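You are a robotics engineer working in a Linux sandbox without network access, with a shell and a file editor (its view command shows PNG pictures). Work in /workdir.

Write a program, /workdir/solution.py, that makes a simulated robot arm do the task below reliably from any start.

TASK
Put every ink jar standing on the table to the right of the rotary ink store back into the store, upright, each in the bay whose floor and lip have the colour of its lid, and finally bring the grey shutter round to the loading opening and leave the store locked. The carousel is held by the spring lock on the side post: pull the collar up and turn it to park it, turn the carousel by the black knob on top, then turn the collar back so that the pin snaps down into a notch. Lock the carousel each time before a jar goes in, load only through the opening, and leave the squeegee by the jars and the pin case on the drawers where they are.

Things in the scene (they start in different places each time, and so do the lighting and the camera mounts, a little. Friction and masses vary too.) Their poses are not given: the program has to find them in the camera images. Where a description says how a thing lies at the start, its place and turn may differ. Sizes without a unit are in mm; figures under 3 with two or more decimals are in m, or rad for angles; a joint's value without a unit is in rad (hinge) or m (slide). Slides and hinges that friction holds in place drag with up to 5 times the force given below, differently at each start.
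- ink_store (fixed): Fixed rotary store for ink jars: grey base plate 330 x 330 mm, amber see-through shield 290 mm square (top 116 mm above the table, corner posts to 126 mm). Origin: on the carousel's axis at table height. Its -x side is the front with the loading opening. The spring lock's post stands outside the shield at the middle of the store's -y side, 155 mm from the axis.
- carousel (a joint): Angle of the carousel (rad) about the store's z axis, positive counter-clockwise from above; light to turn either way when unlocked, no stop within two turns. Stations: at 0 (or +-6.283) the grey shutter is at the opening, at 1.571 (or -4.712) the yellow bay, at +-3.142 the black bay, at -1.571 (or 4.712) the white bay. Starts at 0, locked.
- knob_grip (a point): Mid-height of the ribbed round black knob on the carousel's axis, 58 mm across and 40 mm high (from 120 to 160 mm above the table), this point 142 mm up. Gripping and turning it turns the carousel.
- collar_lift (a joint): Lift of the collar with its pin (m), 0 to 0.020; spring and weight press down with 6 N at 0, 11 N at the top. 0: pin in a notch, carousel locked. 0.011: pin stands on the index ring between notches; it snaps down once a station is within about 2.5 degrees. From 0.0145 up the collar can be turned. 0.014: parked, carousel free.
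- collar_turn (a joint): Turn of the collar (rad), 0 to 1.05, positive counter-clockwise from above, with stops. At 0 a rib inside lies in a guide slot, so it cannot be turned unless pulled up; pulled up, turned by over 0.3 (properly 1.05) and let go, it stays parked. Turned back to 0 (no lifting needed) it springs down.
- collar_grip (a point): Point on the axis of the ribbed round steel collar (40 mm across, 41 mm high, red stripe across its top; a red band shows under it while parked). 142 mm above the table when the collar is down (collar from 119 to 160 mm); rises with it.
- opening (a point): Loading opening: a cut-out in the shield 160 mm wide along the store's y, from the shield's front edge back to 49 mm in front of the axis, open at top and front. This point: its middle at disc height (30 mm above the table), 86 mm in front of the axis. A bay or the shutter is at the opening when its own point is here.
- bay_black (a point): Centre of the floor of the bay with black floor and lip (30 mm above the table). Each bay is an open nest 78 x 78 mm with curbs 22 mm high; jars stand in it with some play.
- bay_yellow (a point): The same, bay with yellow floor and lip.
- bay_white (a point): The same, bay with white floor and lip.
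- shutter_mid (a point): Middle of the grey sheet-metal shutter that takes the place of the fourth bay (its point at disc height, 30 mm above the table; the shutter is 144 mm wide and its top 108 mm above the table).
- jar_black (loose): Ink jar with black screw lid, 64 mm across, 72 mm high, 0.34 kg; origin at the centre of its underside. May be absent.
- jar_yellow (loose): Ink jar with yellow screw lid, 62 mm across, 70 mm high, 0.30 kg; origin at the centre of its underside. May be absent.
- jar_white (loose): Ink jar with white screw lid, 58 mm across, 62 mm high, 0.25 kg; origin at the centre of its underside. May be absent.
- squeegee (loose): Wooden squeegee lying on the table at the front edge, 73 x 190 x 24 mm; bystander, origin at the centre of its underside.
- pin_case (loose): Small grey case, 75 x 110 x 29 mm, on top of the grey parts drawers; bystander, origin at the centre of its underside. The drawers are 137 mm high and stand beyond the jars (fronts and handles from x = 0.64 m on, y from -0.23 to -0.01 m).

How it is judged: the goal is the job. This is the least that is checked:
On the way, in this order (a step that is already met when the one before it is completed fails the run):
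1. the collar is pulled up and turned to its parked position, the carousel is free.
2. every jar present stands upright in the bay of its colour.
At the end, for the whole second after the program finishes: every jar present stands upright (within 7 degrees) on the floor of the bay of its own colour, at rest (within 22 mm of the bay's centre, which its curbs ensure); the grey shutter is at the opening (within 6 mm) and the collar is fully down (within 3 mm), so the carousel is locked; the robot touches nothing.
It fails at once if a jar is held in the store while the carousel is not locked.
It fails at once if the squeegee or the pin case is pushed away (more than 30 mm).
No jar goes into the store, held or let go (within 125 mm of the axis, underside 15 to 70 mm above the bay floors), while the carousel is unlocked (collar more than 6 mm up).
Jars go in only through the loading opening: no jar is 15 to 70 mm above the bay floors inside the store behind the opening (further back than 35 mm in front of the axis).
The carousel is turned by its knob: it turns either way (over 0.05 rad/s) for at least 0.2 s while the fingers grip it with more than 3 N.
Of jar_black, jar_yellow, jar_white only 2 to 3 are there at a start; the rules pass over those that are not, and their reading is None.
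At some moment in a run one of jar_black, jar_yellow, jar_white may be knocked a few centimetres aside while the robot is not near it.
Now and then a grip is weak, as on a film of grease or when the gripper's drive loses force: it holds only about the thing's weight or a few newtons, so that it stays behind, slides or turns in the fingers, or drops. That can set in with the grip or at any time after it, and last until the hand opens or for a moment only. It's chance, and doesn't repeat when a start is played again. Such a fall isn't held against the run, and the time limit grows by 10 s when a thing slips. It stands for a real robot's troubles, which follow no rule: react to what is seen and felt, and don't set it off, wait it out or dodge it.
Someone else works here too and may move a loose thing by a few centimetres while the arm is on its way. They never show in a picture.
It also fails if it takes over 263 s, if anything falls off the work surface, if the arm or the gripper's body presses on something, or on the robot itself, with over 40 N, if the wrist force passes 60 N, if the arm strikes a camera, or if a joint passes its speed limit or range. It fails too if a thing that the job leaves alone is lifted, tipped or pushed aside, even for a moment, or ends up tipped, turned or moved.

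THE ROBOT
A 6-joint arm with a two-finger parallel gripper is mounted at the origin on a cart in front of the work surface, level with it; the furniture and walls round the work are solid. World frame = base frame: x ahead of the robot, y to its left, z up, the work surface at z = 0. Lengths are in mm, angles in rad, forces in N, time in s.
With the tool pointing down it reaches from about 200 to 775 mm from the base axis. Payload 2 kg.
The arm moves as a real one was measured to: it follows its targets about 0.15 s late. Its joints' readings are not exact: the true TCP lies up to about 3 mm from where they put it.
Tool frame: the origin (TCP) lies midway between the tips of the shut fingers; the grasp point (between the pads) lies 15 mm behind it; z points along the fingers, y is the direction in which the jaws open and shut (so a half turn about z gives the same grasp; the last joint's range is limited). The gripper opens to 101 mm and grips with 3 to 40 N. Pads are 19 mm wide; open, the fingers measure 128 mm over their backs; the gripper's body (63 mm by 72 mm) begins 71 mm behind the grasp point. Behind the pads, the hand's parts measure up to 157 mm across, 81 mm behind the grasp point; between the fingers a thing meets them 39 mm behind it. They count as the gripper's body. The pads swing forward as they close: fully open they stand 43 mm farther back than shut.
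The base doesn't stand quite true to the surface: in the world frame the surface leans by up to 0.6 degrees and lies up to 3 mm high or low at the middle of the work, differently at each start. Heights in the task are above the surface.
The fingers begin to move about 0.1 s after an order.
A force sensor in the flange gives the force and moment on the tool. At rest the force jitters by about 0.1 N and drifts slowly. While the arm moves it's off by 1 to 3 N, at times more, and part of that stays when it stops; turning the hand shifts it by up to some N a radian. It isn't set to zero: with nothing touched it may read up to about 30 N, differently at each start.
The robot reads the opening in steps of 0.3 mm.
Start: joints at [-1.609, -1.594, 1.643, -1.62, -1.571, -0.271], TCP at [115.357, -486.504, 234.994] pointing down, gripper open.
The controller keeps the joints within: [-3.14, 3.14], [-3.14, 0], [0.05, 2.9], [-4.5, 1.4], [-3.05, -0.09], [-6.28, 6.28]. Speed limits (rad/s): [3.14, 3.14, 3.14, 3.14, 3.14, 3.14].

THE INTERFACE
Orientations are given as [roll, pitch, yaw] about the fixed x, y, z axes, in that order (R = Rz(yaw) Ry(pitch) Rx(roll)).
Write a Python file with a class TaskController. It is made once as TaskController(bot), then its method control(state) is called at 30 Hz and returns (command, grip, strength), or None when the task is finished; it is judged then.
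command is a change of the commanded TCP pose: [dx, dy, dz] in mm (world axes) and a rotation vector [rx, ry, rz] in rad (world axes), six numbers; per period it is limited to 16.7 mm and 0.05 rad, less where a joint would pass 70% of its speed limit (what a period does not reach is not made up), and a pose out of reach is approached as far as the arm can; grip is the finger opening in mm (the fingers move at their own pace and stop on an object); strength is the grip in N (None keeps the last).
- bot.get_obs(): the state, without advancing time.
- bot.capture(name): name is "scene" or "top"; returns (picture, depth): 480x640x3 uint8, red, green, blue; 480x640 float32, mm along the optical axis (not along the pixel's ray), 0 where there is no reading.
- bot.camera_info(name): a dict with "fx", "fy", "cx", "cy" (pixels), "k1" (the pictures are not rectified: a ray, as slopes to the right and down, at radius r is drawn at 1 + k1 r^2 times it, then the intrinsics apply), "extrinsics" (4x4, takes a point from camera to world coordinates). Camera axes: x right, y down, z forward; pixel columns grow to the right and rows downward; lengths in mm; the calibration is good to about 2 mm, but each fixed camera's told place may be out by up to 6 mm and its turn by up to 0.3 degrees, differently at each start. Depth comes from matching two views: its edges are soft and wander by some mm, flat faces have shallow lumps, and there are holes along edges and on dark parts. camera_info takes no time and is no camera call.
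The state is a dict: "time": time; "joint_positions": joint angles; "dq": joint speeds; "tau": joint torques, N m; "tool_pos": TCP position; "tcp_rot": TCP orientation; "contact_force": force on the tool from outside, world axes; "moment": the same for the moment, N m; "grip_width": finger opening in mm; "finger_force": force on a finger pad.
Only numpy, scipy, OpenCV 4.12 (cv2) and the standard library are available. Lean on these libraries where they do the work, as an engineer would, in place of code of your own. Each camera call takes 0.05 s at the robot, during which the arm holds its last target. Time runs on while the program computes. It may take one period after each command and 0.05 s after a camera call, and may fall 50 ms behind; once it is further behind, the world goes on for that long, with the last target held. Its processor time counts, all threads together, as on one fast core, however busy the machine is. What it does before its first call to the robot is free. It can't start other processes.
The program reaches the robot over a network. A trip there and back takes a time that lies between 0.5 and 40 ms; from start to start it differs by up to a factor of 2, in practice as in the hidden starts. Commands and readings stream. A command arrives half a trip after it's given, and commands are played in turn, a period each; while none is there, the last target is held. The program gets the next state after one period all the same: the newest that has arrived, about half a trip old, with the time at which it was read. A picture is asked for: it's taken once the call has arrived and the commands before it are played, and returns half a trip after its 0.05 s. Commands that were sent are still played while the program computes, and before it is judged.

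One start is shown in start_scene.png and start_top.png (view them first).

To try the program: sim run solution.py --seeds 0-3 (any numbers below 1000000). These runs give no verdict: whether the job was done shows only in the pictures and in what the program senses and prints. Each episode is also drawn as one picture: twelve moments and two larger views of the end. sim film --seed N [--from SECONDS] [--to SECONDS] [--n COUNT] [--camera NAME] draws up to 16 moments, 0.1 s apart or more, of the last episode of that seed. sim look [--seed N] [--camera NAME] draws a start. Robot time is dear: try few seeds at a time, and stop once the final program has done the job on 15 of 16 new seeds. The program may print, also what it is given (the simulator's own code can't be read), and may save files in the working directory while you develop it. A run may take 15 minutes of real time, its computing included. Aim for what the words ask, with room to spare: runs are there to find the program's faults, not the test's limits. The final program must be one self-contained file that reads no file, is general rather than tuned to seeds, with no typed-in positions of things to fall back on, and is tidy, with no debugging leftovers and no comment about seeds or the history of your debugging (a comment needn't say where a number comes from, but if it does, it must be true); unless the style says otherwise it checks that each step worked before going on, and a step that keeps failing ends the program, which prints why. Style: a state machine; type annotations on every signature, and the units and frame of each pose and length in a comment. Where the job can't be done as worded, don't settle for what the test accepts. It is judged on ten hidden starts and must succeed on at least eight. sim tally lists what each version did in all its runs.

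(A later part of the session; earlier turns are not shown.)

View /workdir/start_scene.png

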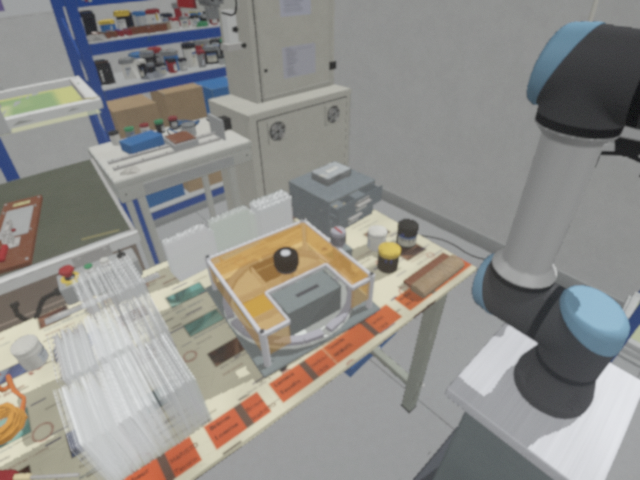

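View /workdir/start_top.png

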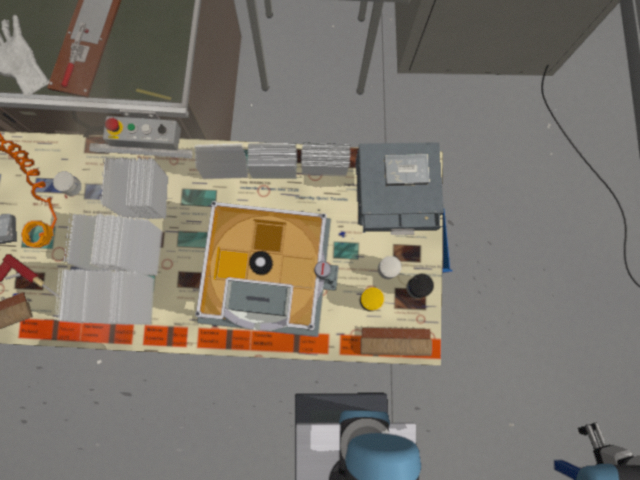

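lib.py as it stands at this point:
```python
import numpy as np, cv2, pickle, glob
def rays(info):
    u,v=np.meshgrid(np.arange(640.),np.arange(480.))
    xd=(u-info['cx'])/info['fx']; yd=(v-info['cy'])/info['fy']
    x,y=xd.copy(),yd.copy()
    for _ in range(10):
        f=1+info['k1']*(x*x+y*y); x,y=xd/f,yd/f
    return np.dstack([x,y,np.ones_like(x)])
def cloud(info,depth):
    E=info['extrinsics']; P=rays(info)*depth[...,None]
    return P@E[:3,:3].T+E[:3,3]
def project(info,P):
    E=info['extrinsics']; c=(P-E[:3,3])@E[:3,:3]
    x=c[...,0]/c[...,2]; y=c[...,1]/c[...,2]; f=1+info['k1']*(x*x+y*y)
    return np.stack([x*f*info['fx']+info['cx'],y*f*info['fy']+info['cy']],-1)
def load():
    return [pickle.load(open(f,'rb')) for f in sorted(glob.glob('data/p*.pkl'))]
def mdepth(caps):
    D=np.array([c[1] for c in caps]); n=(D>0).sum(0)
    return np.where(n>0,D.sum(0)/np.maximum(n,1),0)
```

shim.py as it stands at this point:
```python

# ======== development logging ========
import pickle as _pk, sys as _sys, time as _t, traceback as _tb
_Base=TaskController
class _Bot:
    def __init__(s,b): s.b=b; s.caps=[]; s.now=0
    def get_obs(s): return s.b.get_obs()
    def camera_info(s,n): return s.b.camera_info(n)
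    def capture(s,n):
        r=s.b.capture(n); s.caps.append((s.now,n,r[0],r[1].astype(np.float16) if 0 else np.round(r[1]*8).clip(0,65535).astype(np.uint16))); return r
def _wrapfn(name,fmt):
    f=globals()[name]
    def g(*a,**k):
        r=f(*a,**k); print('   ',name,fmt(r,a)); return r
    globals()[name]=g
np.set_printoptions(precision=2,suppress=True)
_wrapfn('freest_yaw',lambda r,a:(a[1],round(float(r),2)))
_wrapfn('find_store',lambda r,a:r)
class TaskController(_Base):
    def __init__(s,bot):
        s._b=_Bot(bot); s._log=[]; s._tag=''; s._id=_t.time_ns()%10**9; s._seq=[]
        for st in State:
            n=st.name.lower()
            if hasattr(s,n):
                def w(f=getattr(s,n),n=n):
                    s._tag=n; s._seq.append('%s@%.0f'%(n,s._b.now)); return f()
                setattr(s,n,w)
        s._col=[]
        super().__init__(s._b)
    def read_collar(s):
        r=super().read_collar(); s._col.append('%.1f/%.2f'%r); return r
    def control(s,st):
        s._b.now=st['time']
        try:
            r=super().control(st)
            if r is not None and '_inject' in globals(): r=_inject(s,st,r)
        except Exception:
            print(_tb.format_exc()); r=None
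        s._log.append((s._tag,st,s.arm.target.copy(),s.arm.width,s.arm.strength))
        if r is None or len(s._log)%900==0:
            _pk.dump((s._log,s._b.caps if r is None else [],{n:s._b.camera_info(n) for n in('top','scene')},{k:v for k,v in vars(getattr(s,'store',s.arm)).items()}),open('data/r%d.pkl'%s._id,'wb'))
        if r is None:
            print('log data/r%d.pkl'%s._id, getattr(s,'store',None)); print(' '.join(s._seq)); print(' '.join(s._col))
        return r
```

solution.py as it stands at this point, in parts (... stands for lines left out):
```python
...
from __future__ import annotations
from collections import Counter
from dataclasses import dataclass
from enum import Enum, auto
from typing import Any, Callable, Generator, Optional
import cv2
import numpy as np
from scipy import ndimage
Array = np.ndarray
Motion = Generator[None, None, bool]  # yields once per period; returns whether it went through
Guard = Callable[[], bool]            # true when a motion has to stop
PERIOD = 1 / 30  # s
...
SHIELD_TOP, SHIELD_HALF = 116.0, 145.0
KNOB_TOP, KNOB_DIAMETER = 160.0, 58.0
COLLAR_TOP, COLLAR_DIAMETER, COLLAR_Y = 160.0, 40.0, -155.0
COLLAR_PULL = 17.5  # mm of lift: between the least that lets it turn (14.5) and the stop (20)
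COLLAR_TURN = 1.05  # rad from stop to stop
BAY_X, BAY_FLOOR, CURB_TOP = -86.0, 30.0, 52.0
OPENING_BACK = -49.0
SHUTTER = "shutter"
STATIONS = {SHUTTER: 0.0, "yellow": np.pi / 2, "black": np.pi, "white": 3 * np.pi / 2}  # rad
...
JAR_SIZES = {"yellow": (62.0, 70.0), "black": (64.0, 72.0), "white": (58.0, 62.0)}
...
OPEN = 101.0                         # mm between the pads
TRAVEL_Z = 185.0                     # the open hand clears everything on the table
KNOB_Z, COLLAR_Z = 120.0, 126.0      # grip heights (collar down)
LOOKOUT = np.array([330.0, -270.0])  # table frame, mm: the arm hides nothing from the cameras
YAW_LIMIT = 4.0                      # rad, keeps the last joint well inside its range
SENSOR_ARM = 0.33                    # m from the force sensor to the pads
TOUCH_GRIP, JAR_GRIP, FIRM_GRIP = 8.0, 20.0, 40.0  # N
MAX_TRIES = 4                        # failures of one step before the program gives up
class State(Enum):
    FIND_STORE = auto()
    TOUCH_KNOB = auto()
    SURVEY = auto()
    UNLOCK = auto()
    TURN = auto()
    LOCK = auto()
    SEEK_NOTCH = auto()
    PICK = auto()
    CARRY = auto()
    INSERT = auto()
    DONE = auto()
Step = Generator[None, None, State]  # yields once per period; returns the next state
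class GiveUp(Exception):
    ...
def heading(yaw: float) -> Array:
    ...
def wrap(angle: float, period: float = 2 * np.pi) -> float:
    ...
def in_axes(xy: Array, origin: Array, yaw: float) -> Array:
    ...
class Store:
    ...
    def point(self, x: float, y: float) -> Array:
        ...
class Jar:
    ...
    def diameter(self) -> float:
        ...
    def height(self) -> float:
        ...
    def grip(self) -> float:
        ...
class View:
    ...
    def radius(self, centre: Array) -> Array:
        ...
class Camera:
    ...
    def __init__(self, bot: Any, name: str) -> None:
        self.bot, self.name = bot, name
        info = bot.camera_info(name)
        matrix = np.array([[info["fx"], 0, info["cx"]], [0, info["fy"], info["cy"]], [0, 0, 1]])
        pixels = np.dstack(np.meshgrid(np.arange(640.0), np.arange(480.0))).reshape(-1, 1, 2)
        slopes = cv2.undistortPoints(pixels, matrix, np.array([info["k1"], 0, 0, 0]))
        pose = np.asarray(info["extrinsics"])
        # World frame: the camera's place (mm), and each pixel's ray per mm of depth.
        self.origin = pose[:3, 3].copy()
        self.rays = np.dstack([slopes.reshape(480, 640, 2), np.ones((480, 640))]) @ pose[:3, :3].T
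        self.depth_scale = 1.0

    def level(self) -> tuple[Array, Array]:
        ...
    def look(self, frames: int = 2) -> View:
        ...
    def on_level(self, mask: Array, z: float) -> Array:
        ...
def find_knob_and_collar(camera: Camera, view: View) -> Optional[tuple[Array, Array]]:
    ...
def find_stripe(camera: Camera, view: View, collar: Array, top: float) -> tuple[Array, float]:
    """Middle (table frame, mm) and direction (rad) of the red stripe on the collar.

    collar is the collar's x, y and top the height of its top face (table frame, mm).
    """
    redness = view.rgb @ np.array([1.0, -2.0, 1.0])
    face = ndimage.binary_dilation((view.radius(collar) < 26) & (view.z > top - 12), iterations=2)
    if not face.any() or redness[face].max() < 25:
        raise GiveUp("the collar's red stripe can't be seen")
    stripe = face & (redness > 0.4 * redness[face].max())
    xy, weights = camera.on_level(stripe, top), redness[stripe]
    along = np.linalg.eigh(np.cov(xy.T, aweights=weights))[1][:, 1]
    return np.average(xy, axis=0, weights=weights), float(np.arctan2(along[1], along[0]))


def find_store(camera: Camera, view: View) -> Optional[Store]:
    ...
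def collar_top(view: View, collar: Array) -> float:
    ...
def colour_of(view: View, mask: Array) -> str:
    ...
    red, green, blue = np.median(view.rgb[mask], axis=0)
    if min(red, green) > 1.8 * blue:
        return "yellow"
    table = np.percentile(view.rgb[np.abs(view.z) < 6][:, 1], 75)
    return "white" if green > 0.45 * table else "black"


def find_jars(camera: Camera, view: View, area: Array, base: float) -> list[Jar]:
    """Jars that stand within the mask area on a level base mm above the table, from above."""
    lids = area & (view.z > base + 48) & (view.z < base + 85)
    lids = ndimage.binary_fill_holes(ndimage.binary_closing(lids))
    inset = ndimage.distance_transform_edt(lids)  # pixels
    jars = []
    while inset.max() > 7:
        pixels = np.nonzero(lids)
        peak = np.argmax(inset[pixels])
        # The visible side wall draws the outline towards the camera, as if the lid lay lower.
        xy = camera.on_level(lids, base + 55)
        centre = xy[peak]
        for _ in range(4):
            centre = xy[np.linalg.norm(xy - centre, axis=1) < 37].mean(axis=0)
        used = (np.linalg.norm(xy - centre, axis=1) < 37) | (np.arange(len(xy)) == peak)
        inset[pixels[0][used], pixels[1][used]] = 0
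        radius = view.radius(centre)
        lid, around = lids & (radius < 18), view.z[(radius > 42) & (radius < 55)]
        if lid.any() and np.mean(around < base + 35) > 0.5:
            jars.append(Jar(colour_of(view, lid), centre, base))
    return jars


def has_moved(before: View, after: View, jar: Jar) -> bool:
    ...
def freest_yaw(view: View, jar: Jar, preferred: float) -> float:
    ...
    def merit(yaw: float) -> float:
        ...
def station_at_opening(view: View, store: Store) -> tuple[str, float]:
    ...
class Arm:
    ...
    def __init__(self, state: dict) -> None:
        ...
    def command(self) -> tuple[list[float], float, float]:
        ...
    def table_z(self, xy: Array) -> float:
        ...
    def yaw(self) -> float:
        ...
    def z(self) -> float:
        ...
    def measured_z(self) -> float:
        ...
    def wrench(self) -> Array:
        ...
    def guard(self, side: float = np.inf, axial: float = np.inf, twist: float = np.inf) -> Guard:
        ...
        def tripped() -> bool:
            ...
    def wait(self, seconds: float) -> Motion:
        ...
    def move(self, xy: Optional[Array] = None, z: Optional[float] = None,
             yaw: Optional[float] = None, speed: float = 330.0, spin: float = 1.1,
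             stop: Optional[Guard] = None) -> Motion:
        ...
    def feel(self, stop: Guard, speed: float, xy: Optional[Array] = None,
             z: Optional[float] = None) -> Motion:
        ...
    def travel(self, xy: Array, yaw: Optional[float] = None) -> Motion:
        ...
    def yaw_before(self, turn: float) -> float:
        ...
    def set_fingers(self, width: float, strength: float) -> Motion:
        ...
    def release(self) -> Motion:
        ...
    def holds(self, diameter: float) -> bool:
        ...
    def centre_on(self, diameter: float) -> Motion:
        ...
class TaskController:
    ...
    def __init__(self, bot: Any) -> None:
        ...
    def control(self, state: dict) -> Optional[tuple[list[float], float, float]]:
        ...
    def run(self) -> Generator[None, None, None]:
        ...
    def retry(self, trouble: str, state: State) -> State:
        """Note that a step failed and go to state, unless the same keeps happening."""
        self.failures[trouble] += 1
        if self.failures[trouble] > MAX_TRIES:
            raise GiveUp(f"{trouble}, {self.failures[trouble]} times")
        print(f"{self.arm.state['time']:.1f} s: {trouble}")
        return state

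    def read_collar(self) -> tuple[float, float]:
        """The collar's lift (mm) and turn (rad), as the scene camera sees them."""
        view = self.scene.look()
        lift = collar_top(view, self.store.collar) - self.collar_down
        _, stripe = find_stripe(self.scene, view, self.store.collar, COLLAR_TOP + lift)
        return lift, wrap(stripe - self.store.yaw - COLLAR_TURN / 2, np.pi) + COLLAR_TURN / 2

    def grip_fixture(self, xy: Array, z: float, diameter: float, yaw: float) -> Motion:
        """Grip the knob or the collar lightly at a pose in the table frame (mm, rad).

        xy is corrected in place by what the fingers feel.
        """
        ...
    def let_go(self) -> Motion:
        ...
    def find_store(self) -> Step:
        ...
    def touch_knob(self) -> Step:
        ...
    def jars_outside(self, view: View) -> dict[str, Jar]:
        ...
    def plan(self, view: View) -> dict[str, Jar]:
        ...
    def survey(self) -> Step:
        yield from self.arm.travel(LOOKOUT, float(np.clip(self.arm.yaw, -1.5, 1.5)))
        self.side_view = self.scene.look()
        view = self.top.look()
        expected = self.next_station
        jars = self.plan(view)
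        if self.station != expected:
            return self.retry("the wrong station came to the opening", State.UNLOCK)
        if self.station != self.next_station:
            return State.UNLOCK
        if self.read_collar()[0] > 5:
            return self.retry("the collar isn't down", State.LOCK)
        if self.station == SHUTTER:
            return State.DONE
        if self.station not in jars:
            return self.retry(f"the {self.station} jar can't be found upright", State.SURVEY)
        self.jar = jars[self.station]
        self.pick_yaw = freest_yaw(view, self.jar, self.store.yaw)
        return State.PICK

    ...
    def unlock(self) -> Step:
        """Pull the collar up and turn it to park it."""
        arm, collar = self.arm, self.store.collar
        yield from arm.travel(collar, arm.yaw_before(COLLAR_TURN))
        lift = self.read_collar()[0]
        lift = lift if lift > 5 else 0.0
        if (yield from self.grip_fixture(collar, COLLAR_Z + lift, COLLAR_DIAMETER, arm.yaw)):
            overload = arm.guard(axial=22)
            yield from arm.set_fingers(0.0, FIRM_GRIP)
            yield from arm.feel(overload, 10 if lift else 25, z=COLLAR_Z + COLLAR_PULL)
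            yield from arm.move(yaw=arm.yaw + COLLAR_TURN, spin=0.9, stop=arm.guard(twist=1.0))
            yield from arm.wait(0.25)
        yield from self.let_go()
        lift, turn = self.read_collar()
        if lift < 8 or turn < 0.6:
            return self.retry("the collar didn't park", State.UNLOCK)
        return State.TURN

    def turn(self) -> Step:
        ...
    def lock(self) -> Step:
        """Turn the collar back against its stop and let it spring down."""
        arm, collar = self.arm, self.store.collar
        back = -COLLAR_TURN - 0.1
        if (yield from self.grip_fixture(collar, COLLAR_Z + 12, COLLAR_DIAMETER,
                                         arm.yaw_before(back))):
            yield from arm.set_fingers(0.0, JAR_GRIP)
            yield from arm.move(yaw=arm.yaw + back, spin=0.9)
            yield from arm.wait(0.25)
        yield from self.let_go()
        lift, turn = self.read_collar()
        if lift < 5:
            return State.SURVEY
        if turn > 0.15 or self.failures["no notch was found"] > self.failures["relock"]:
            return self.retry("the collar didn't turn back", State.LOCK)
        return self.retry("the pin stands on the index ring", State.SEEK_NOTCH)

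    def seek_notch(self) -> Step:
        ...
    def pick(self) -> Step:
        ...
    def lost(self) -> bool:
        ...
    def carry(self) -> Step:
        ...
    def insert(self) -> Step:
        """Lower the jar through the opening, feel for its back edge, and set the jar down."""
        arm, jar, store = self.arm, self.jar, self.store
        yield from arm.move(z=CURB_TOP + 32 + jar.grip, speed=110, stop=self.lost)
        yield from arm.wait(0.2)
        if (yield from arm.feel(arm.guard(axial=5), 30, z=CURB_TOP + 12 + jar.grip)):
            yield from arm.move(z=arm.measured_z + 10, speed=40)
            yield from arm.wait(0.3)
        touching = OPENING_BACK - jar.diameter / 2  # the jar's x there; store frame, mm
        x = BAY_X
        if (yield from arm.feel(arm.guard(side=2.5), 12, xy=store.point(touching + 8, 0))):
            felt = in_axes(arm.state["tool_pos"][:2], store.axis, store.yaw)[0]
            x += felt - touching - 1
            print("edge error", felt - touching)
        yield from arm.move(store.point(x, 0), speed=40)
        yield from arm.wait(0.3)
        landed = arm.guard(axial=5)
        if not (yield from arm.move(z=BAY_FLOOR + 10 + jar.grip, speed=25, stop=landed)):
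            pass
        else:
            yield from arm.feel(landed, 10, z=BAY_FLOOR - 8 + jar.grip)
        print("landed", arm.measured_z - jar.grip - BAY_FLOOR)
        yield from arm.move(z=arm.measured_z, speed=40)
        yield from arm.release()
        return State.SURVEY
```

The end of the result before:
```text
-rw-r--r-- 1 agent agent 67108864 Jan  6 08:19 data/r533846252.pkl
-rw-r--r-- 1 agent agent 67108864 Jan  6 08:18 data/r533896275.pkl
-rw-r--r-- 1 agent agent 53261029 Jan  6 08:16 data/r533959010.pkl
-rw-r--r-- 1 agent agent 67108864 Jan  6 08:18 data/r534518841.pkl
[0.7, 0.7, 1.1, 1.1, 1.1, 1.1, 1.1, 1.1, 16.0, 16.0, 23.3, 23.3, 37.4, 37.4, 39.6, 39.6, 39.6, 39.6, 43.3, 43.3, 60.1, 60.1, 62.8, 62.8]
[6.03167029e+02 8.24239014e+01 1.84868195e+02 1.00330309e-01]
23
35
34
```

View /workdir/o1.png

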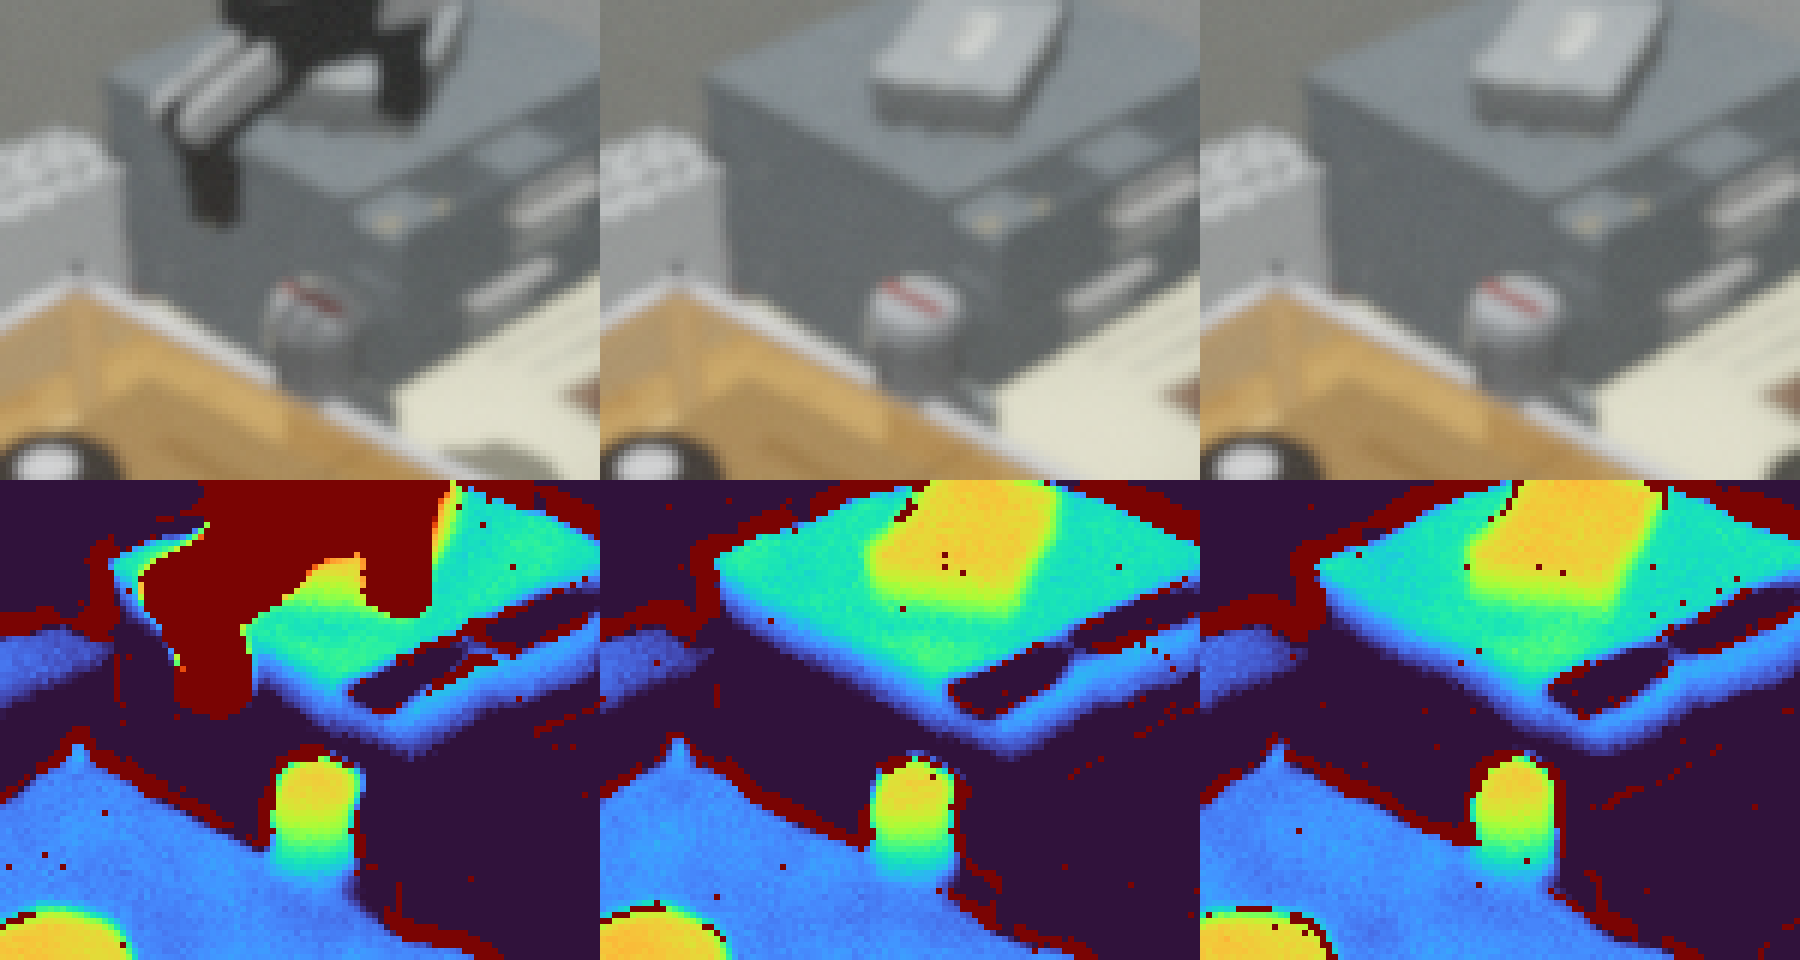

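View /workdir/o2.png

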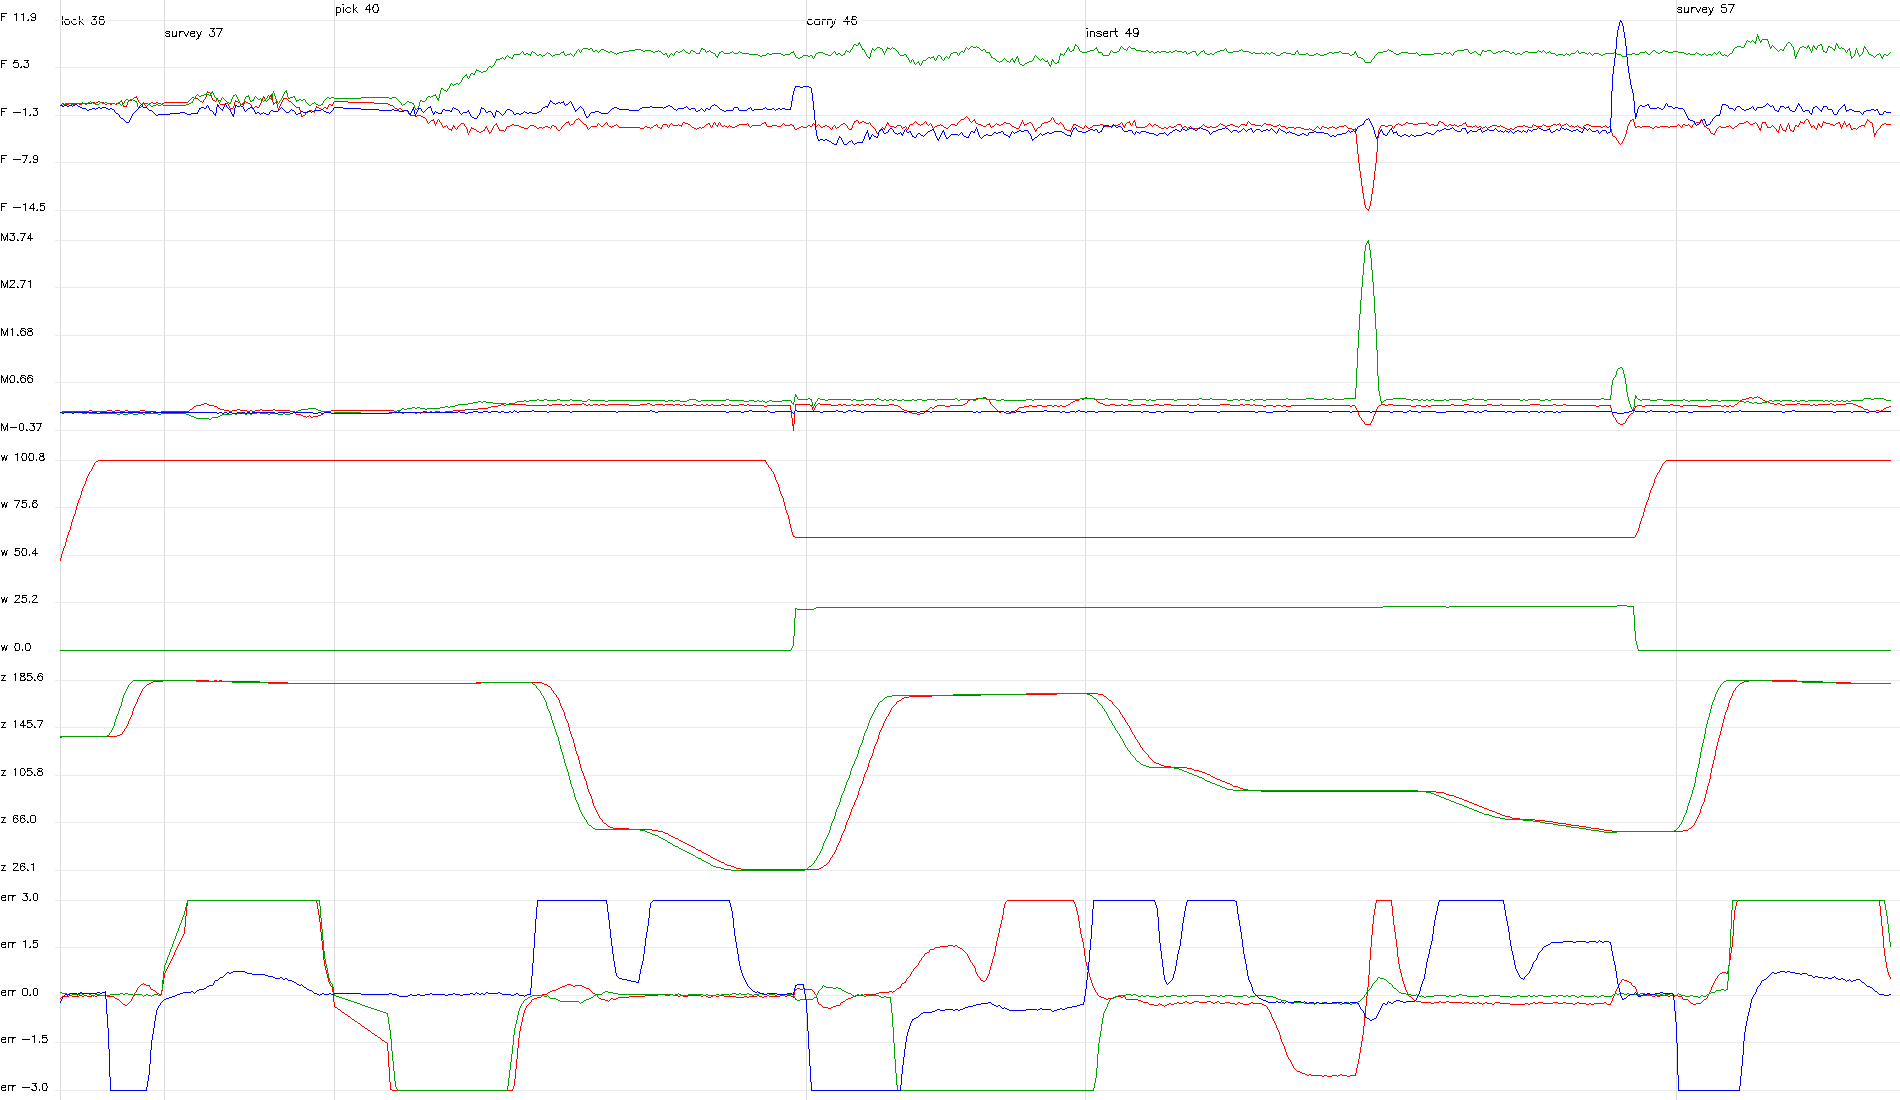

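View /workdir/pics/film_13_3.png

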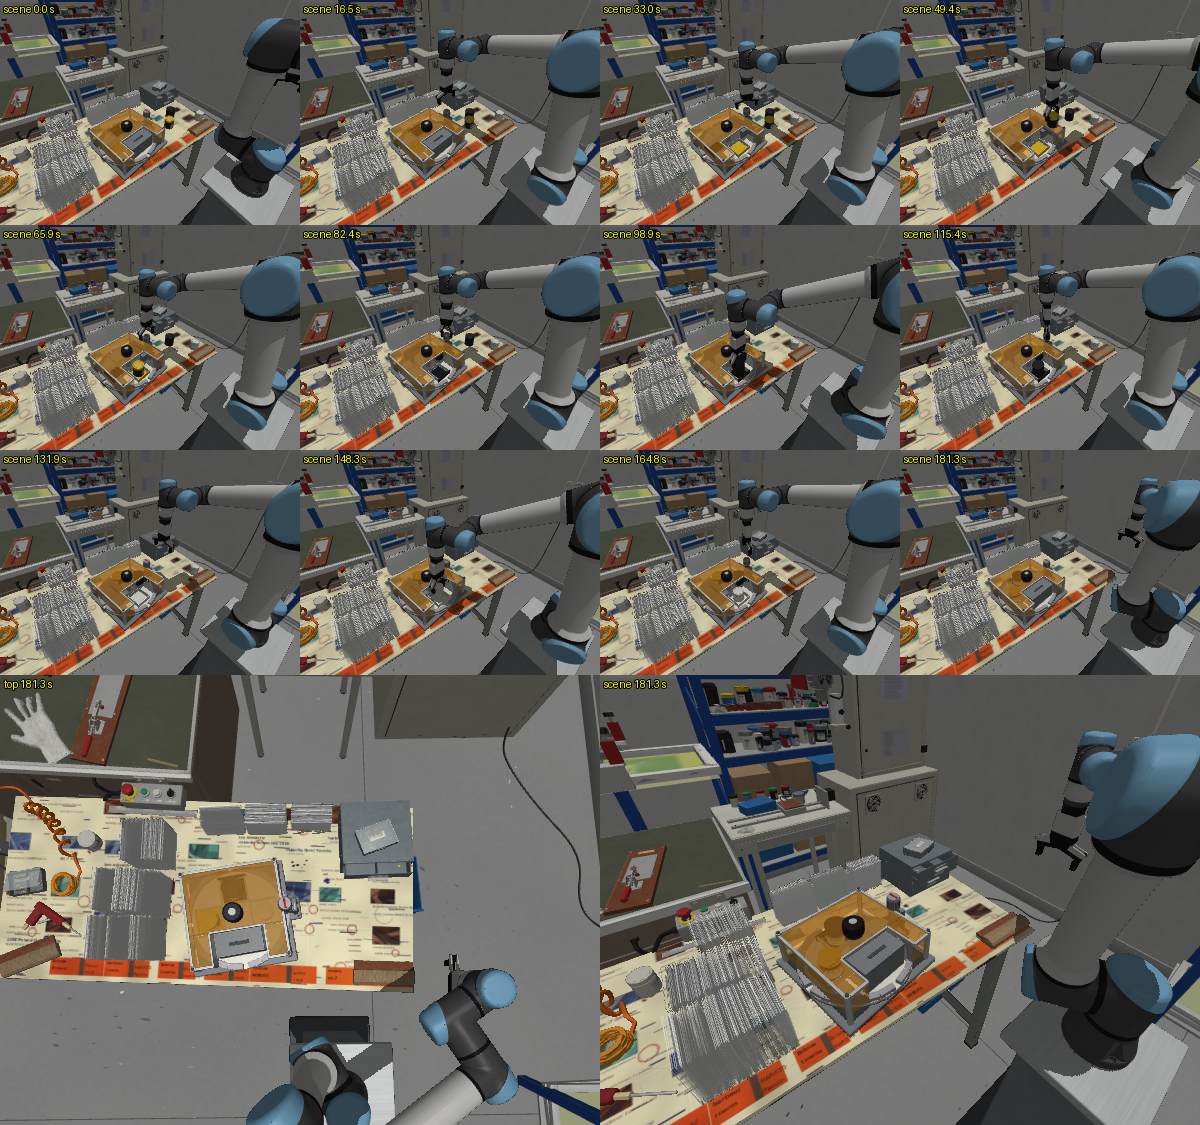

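```bash
cd /workdir; rm data/r533846252.pkl data/r533896275.pkl data/r534518841.pkl; python3 - <<'E'
s=open('solution.py').read()
def rep(a,b):
    global s
    assert s.count(a)==1,a
    s=s.replace(a,b)
rep('''    if not face.any() or redness[face].max() < 25:
        raise GiveUp("the collar's red stripe can't be seen")
    stripe = face & (redness > 0.4 * redness[face].max())
''','''    if face.any():
        redness -= np.median(redness[face])
    stripe = face & (redness > max(0.4 * redness[face].max(initial=0), 5))
    if stripe.sum() < 4:
        raise GiveUp("the collar's red stripe can't be seen")
''')
rep('''        slopes = cv2.undistortPoints(pixels, matrix, np.array([info["k1"], 0, 0, 0]))
''','''        slopes = cv2.undistortPoints(pixels, matrix, np.array([info["k1"], 0.0, 0.0, 0.0]))
''')
rep('''def find_jars(camera''','''def fit_rim(camera: Camera, view: View, jar: Jar) -> Array:
    """The jar's axis (table frame, mm), refined by the colour edge round its lid."""
    near = view.radius(jar.xy) < 60
    rows, columns = np.nonzero(near)
    # Over so small a patch, the lid's plane maps to the picture by an affine map.
    plane = np.column_stack([camera.on_level(near, jar.base + jar.height), np.ones(rows.size)])
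    to_pixels = np.linalg.lstsq(plane, np.column_stack([columns, rows]), rcond=None)[0]
    steps = np.arange(-6, 6.1, 0.5)
    shifts = np.dstack(np.meshgrid(steps, steps)).reshape(-1, 2)
    spokes = heading(np.linspace(0, 2 * np.pi, 48, endpoint=False)).T

    def ring(radius: float) -> Array:
        xy = jar.xy + shifts[:, None] + radius * spokes
        pixels = (xy @ to_pixels[:2] + to_pixels[2]).astype(np.float32)
        return cv2.remap(view.rgb, pixels, None, cv2.INTER_CUBIC)

    lid = np.median(view.rgb[view.radius(jar.xy) < 18], axis=0)
    inside, outside = (np.linalg.norm(ring(jar.diameter / 2 + offset) - lid, axis=-1)
                       for offset in (-3.0, 2.0))
    contrast = np.mean((outside - inside) / (outside + inside + 30), axis=1)
    return jar.xy + shifts[np.argmax(contrast)]


def find_jars(camera''')
rep('''            jars.append(Jar(colour_of(view, lid), centre, base))
''','''            jar = Jar(colour_of(view, lid), centre, base)
            jar.xy = fit_rim(camera, view, jar)
            jars.append(jar)
''')
open('solution.py','w').write(s)
s=open('shim.py').read()
rep('''r=s.b.capture(n); s.caps.append((s.now,n,r[0],r[1].astype(np.float16) if 0 else np.round(r[1]*8).clip(0,65535).astype(np.uint16))); return r''',
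'''r=s.b.capture(n)
        if len(s.caps)<100 and not (s.caps and s.caps[-1][:2]==(s.now,n)): s.caps.append((s.now,n,r[0][110:390,140:500].copy(),np.round(r[1][110:390,140:500]*8).clip(0,65535).astype(np.uint16)))
        return r''')
open('shim.py','w').write(s)
E
cat > v6.py <<'E'
from lib import *
import solution as S, time
class Bot:
    def __init__(s,d): s.d=d; s.i=0
    def camera_info(s,n): return s.d[n+'_info']
    def capture(s,n): s.i+=1; return s.d[n][s.i%4]
np.set_printoptions(precision=1,suppress=True)
tiles=[]
for d in load():
    b=Bot(d); c=S.Camera(b,'top'); c.level(); v=c.look(); st=S.find_store(c,v)
    o=S.TaskController.__new__(S.TaskController); o.top=c; o.store=st
    f=S.fit_rim; S.fit_rim=lambda c,v,j:j.xy; a=o.jars_outside(v); S.fit_rim=f
    t=time.time(); r=o.jars_outside(v); print(round(time.time()-t,2),np.linalg.norm(st.axis-st.collar).round(1),{k:r[k].xy-a[k].xy for k in r})
    for k,j in r.items():
        m=np.ones((480,640),bool); xy=c.on_level(m,j.height).reshape(480,640,2)
        vv,uu=np.unravel_index(np.argmin(np.linalg.norm(xy-j.xy,axis=-1)),(480,640)); sl=np.s_[vv-20:vv+20,uu-20:uu+20]
        im=cv2.resize(v.rgb[sl][...,::-1],None,fx=7,fy=7,interpolation=cv2.INTER_CUBIC).clip(0,255).astype(np.uint8); X=cv2.resize(xy[sl],None,fx=7,fy=7)
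        im[abs(np.linalg.norm(X-j.xy,axis=-1)-j.diameter/2)<.25]=(0,0,255); im[abs(np.linalg.norm(X-a[k].xy,axis=-1)-j.diameter/2)<.15]=(255,0,0)
        tiles.append(im)
while len(tiles)%7: tiles.append(tiles[0]*0)
cv2.imwrite('o1.png',np.vstack([np.hstack(tiles[i:i+7]) for i in range(0,len(tiles),7)]))
E
python3 v6.py
```

View /workdir/o1.png

```text
0.41 155.0 {'black': array([-2.5,  2. ]), 'yellow': array([0., 3.]), 'white': array([ 1.5, -2.5])}
0.21 156.1 {'black': array([-3.5,  2.5]), 'yellow': array([ 1., -1.])}
0.21 155.2 {'yellow': array([-1. ,  2.5]), 'black': array([-6. ,  2.5])}
0.22 154.8 {'black': array([-2.,  0.]), 'white': array([1.5, 0. ])}
0.27 154.8 {'black': array([-1.5,  2.5]), 'yellow': array([ 3., -1.]), 'white': array([-1. , -1.5])}
0.22 154.5 {'black': array([-1., -2.]), 'yellow': array([-0.5,  3. ]), 'white': array([2. , 0.5])}
0.22 155.5 {'yellow': array([ 1. , -0.5]), 'black': array([-0.5,  4. ]), 'white': array([ 2.5, -5.5])}
0.21 154.9 {'black': array([-2. ,  4.5]), 'yellow': array([-0.5,  0. ]), 'white': array([1. , 0.5])}
```

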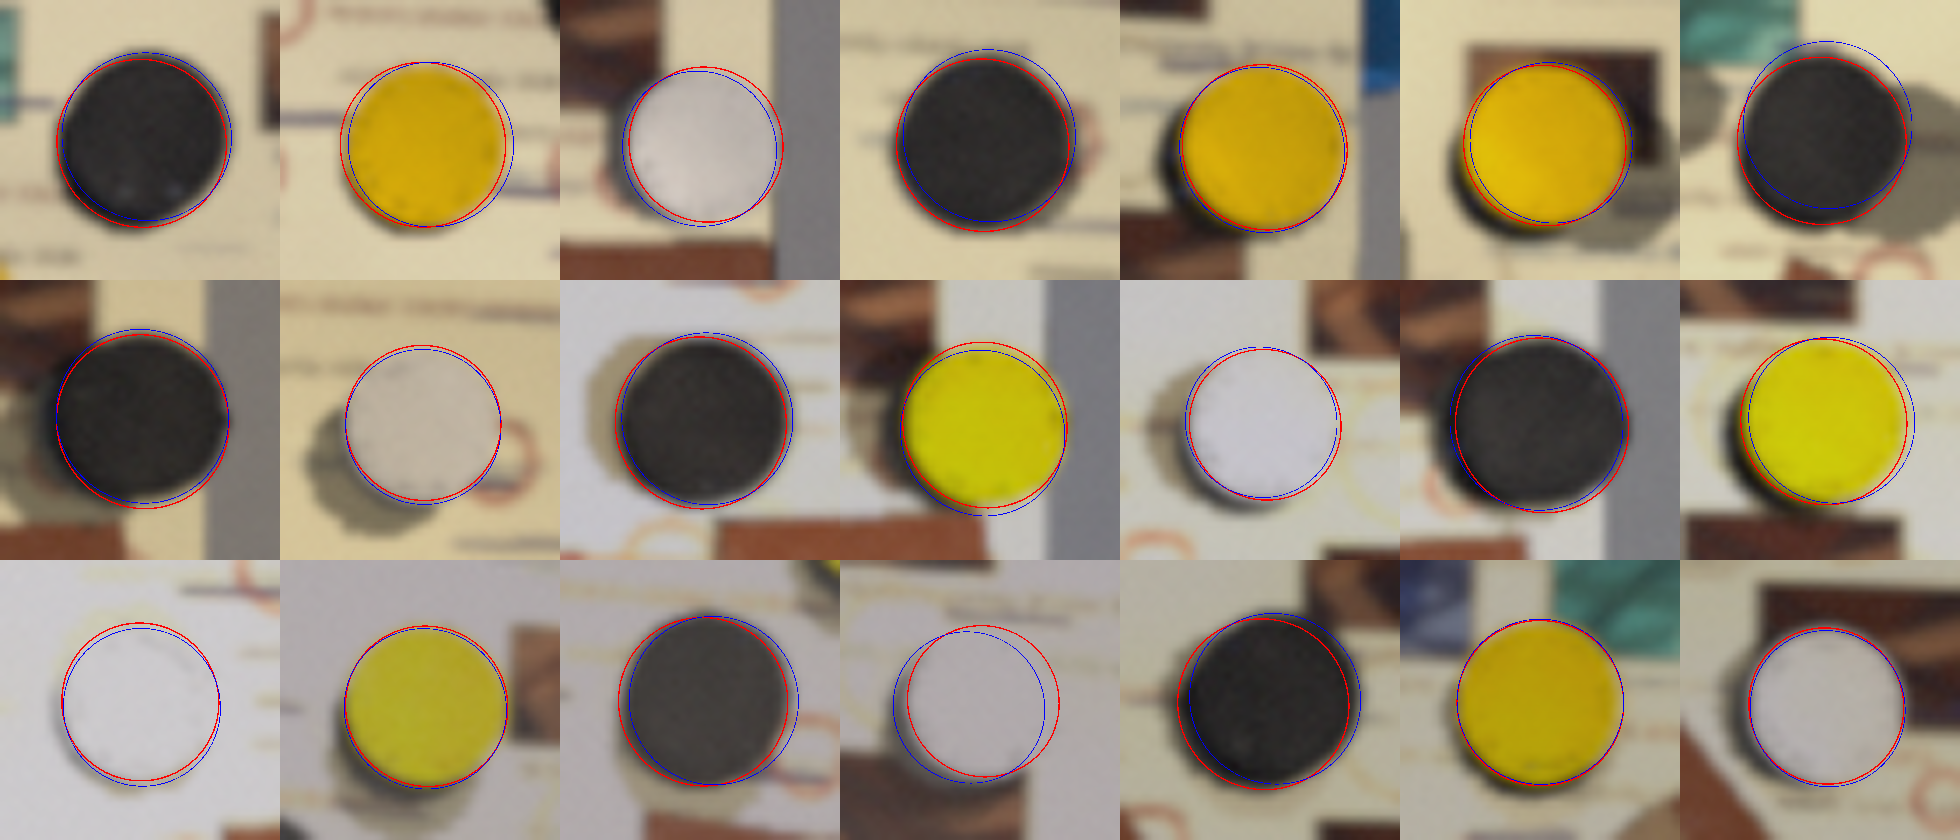

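```bash
cd /workdir; python3 - <<'E'
s=open('solution.py').read()
def rep(a,b):
    global s
    assert s.count(a)==1,a
    s=s.replace(a,b)
rep("(-3.0, 2.0)","(-4.0, 1.0)")
rep(''' or self.failures["no notch was found"] > self.failures["relock"]''','')
rep('''        yield from arm.travel(collar, arm.yaw_before(COLLAR_TURN))
        lift = self.read_collar()[0]
        lift = lift if lift > 5 else 0.0
        if (yield from self.grip_fixture(collar, COLLAR_Z + lift, COLLAR_DIAMETER, arm.yaw)):
''','''        yield from arm.travel(collar, arm.yaw_before(COLLAR_TURN))
        lift = self.collar_lift()
        lift = lift if lift > 5 else 0.0
        if (yield from self.grip_fixture(collar, COLLAR_Z + lift, COLLAR_DIAMETER, arm.yaw)):
''')
rep('''    def read_collar(self) -> tuple[float, float]:
        """The collar's lift (mm) and turn (rad), as the scene camera sees them."""
        view = self.scene.look()
        lift = collar_top(view, self.store.collar) - self.collar_down
        _, stripe = find_stripe(self.scene, view, self.store.collar, COLLAR_TOP + lift)
        return lift, wrap(stripe - self.store.yaw - COLLAR_TURN / 2, np.pi) + COLLAR_TURN / 2
''','''    def collar_lift(self) -> float:
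        """How far the collar is up (mm), as the scene camera sees it."""
        return collar_top(self.scene.look(), self.store.collar) - self.collar_down

    def collar_turn(self) -> float:
        """How far the raised collar is turned (rad), as the scene camera sees it."""
        _, stripe = find_stripe(self.scene, self.scene.look(4), self.store.collar, COLLAR_TOP + 12)
        return wrap(stripe - self.store.yaw - COLLAR_TURN / 2, np.pi) + COLLAR_TURN / 2
''')
rep('''        lift, turn = self.read_collar()
        if lift < 8 or turn < 0.6:''','''        if self.collar_lift() < 8 or self.collar_turn() < 0.6:''')
rep('''        lift, turn = self.read_collar()
        if lift < 5:
            return State.SURVEY
        if turn > 0.15:''','''        if self.collar_lift() < 5:
            return State.SURVEY
        if self.collar_turn() > 0.2:''')
s=s.replace("self.read_collar()[0]","self.collar_lift()")
s=s.replace("BAY_X - 8","BAY_X - 4").replace("touching + 8","touching + 10")
open('solution.py','w').write(s)
s=open('shim.py').read()
rep('''    def read_collar(s):
        r=super().read_collar(); s._col.append('%.1f/%.2f'%r); return r
''','''    def collar_lift(s):
        r=super().collar_lift(); s._col.append('%.1f'%r); return r
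    def collar_turn(s):
        r=super().collar_turn(); s._col.append('t%.2f'%r); return r
''')
open('shim.py','w').write(s)
E
cat solution.py shim.py > dev.py; time sim run dev.py --seeds 4-11
```

```text
seed 4: ran (179.93 s, 2.64 s of it while the program computed)
  peaks (forces smoothed over 0.04 s; joint_speed as a share of its limit): {'wrist_N': 14.73, 'joint_speed': 0.52}
  printed:
        find_store Store(axis=array([553.19, 299.44]), collar=array([543.67, 145.06]), yaw=-0.061571081239241356)
        freest_yaw (Jar(colour='yellow', xy=array([ 535.75, -156.12]), base=0.0), -0.06)
    edge error -2.562681359030691
    landed 0.6002528783655734
        freest_yaw (Jar(colour='black', xy=array([ 442.44, -198.29]), base=0.0), 0.2)
    edge error -2.5120429654798926
    landed 0.9883812024414951
        freest_yaw (Jar(colour='white', xy=array([448.53,  16.2 ]), base=0.0), -0.06)
    edge error 0.3566547060056138
    landed 0.42752629816499166
    Done: the jars are in their bays and the store is shut and locked.
    log data/r13036822.pkl Store(axis=array([556.08, 297.93]), collar=array([546.74, 143.82]), yaw=-0.061571081239241356)
    find_store@0 touch_knob@1 unlock@15 turn@23 lock@30 survey@37 pick@40 carry@46 insert@50 survey@57 unlock@60 turn@70 lock@77 survey@84 pick@86 carry@92 insert@96 survey@103 unlock@106 turn@116 lock@123 survey@130 pick@132 carry@138 insert@141 survey@149 unlock@152 turn@162 lock@168 survey@176
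    -0.5 13.8 t1.10 0.3 0.1 0.0 14.2 t1.07 -0.1 -0.4 0.3 14.0 t1.10 -1.1 -0.1 0.1 14.0 t1.08 0.2 -0.2
seed 5: ran (179.54 s, 2.53 s of it while the program computed)
  peaks (forces smoothed over 0.04 s; joint_speed as a share of its limit): {'wrist_N': 12.06, 'joint_speed': 0.5}; upsets: ['jar_white knocked at 54.2 s']
  printed:
        find_store Store(axis=array([566.84, 301.31]), collar=array([566.25, 146.57]), yaw=-0.003820793488124317)
        freest_yaw (Jar(colour='yellow', xy=array([ 432.47, -198.14]), base=0.0), 0.35)
    edge error -1.1259365008665014
    landed 1.3777629969838472
        freest_yaw (Jar(colour='black', xy=array([432.69, -12.21]), base=0.0), -0.0)
    edge error -0.8476052063003578
    landed -0.4273920566282925
        freest_yaw (Jar(colour='white', xy=array([ 565.36, -116.17]), base=0.0), -0.0)
    edge error -1.1089529713683675
    landed -0.5825324651833057
    Done: the jars are in their bays and the store is shut and locked.
    log data/r14789663.pkl Store(axis=array([566.04, 301.83]), collar=array([565.45, 147.09]), yaw=-0.003820793488124317)
    find_store@0 touch_knob@1 unlock@15 turn@23 lock@30 survey@37 pick@39 carry@45 insert@49 survey@56 unlock@59 turn@69 lock@76 survey@83 pick@85 carry@91 insert@95 survey@102 unlock@105 turn@115 lock@122 survey@129 pick@131 carry@137 insert@141 survey@149 unlock@152 turn@162 lock@168 survey@175
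    -0.2 14.0 t1.17 -0.4 0.4 -0.0 13.1 t1.18 0.4 0.2 -0.9 12.9 t1.17 0.5 0.5 -0.0 12.9 t1.16 -0.6 -0.3
seed 6: ran (181.13 s, 2.46 s of it while the program computed)
  peaks (forces smoothed over 0.04 s; joint_speed as a share of its limit): {'wrist_N': 14.28, 'joint_speed': 0.51}; upsets: ['jar_black knocked at 19.1 s']
  printed:
        find_store Store(axis=array([547.01, 287.06]), collar=array([524.13, 133.36]), yaw=-0.14777965256942527)
        freest_yaw (Jar(colour='yellow', xy=array([591.88, -70.47]), base=0.0), -0.15)
    edge error 1.5138854739462886
    landed 1.0139398916215185
        freest_yaw (Jar(colour='black', xy=array([530.42,  56.33]), base=0.0), -1.54)
    edge error 1.1854869068426837
    landed 1.0040527899540521
        freest_yaw (Jar(colour='white', xy=array([ 527.28, -172.04]), base=0.0), -0.15)
    edge error 3.332248754707649
    landed 0.8405470144590552
    Done: the jars are in their bays and the store is shut and locked.
    log data/r134732062.pkl Store(axis=array([545.06, 288.02]), collar=array([522.18, 134.31]), yaw=-0.14777965256942527)
    find_store@0 touch_knob@1 unlock@15 turn@23 lock@29 survey@36 pick@39 carry@45 insert@49 survey@56 unlock@59 turn@69 lock@76 survey@83 pick@85 carry@92 insert@97 survey@104 unlock@107 turn@117 lock@123 survey@130 pick@133 carry@139 insert@143 survey@151 unlock@154 turn@163 lock@170 survey@177
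    -0.9 13.8 t1.13 -0.9 -0.9 0.3 14.0 t1.11 -0.0 0.0 -1.4 13.8 t1.12 -1.2 0.1 -0.3 13.3 t1.10 -0.4 -0.1
seed 7: ran (181.52 s, 2.68 s of it while the program computed)
  peaks (forces smoothed over 0.04 s; joint_speed as a share of its limit): {'wrist_N': 14.3, 'joint_speed': 0.55}; upsets: ['jar_yellow knocked at 29.2 s']
  printed:
        find_store Store(axis=array([529.42, 331.53]), collar=array([503.69, 179.02]), yaw=-0.16719244609861808)
        freest_yaw (Jar(colour='yellow', xy=array([538.06,  50.82]), base=0.0), -0.25)
    edge error 1.8256711488744628
    landed 0.25916010977505266
        freest_yaw (Jar(colour='black', xy=array([554.45, -86.94]), base=0.0), -0.17)
    edge error 2.8014522167591025
    landed 0.3106814445076793
        freest_yaw (Jar(colour='white', xy=array([ 461.55, -126.06]), base=0.0), -0.17)
    edge error 3.046975674931602
    landed -0.8078700448210867
    Done: the jars are in their bays and the store is shut and locked.
    log data/r13893400.pkl Store(axis=array([526.89, 331.28]), collar=array([500.82, 178.37]), yaw=-0.16719244609861808)
    find_store@0 touch_knob@1 unlock@15 turn@23 lock@30 survey@37 pick@40 carry@46 insert@49 survey@57 unlock@60 turn@70 lock@76 survey@83 pick@86 carry@92 insert@96 survey@103 unlock@107 turn@116 lock@123 survey@130 pick@132 carry@138 insert@142 survey@151 unlock@154 turn@163 lock@170 survey@177
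    0.4 13.5 t1.00 0.2 0.9 0.6 14.1 t1.02 0.0 0.8 0.6 14.2 t1.04 0.8 1.0 0.5 13.7 t1.02 1.1 0.1
seed 8: ran (133.05 s, 2.12 s of it while the program computed)
  peaks (forces smoothed over 0.04 s; joint_speed as a share of its limit): {'wrist_N': 14.21, 'joint_speed': 0.54}; upsets: ['jar_white knocked at 15.1 s', 'jar_yellow was moved 16 mm at 17.4 s']
  printed:
        find_store Store(axis=array([595.36, 193.61]), collar=array([602.8 ,  38.76]), yaw=0.048044802248727835)
        freest_yaw (Jar(colour='yellow', xy=array([544.9 , -70.76]), base=0.0), 0.22)
    edge error -0.9251623556297659
    landed 0.4097810506746882
        freest_yaw (Jar(colour='white', xy=array([ 455.54, -130.49]), base=0.0), 0.05)
    edge error -0.37380129933609396
    landed 0.43591695783307216
    Done: the jars are in their bays and the store is shut and locked.
    log data/r560812547.pkl Store(axis=array([594.35, 195.95]), collar=array([601.96,  41.43]), yaw=0.048044802248727835)
    find_store@1 touch_knob@1 unlock@15 turn@23 lock@30 survey@37 pick@40 carry@45 insert@48 survey@56 unlock@59 turn@68 lock@77 survey@84 pick@86 carry@92 insert@95 survey@103 unlock@106 turn@115 lock@122 survey@129
    -0.2 12.0 t1.05 1.0 0.2 -0.2 13.0 t1.01 0.4 0.1 -0.0 12.0 t1.00 0.7 -0.2
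seed 9: ran (1.88 s, 0.12 s of it while the program computed)
  peaks (forces smoothed over 0.04 s; joint_speed as a share of its limit): {'wrist_N': 0.04, 'joint_speed': 0.0}
  printed:
    Giving up in FIND_STORE: the collar's red stripe can't be seen
    log data/r626992362.pkl None
    find_store@0
seed 10: ran (136.13 s, 1.65 s of it while the program computed)
  peaks (forces smoothed over 0.04 s; joint_speed as a share of its limit): {'wrist_N': 14.73, 'joint_speed': 0.57}; upsets: ['jar_black knocked at 15.7 s']
  printed:
        find_store Store(axis=array([555.  , 291.43]), collar=array([553.61, 136.66]), yaw=-0.00893137232524081)
        freest_yaw (Jar(colour='yellow', xy=array([ 494.29, -107.06]), base=0.0), -0.01)
    edge error -1.0472062626223817
    landed -1.7450184677768021
        freest_yaw (Jar(colour='black', xy=array([613.1 ,  -9.87]), base=0.0), -0.36)
    edge error -1.3572477912104688
    landed -1.297195935887487
    Done: the jars are in their bays and the store is shut and locked.
    log data/r544852537.pkl Store(axis=array([552.76, 289.12]), collar=array([551.61, 134.74]), yaw=-0.00893137232524081)
    find_store@0 touch_knob@0 unlock@15 turn@23 lock@30 survey@38 pick@40 carry@46 insert@50 survey@57 unlock@61 turn@70 lock@77 survey@84 pick@86 carry@92 insert@96 survey@104 unlock@107 turn@116 lock@125 survey@132
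    -0.4 15.0 t1.21 1.0 -0.5 0.3 15.0 t1.18 0.8 0.6 0.6 15.0 t1.20 1.1 0.1
seed 11: ran (179.67 s, 2.24 s of it while the program computed)
  peaks (forces smoothed over 0.04 s; joint_speed as a share of its limit): {'wrist_N': 14.76, 'joint_speed': 0.53}; upsets: ['jar_white knocked at 22.5 s']
  printed:
        find_store Store(axis=array([546.81, 307.57]), collar=array([560.58, 153.48]), yaw=0.08910781093052991)
        freest_yaw (Jar(colour='yellow', xy=array([ 436.11, -184.43]), base=0.0), 0.26)
    edge error 0.9397271457217613
    landed 0.9937766571135995
        freest_yaw (Jar(colour='black', xy=array([573.25, -65.77]), base=0.0), -0.52)
    edge error -0.7150556713907008
    landed -0.08815050716038542
        freest_yaw (Jar(colour='white', xy=array([543.04, -16.72]), base=0.0), 0.09)
    edge error 1.8873378962931469
    landed 0.06479855935331358
    Done: the jars are in their bays and the store is shut and locked.
    log data/r671033052.pkl Store(axis=array([553.7 , 308.19]), collar=array([567.46, 154.09]), yaw=0.08910781093052991)
    find_store@0 touch_knob@0 unlock@14 turn@22 lock@29 survey@36 pick@39 carry@45 insert@49 survey@56 unlock@59 turn@69 lock@76 survey@83 pick@85 carry@92 insert@95 survey@103 unlock@106 turn@115 lock@122 survey@129 pick@131 carry@138 insert@141 survey@149 unlock@152 turn@162 lock@168 survey@175
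    -0.4 11.7 t1.08 -0.2 -0.2 0.1 11.8 t1.11 -0.5 -0.3 -0.2 12.3 t1.11 -0.5 -0.3 0.4 12.3 t1.11 -0.6 -0.3
seed 4 drawn, picture: /workdir/pics/film_21_4.png
seed 5 drawn, picture: /workdir/pics/film_21_5.png
seed 6 drawn, picture: /workdir/pics/film_21_6.png
seed 7 drawn, picture: /workdir/pics/film_21_7.png
seed 8 drawn, picture: /workdir/pics/film_21_8.png
seed 9 drawn, picture: /workdir/pics/film_21_9.png
seed 10 drawn, picture: /workdir/pics/film_21_10.png
seed 11 drawn, picture: /workdir/pics/film_21_11.png
8 run

real	9m22.778s
user	0m0.044s
sys	0m0.009s
```

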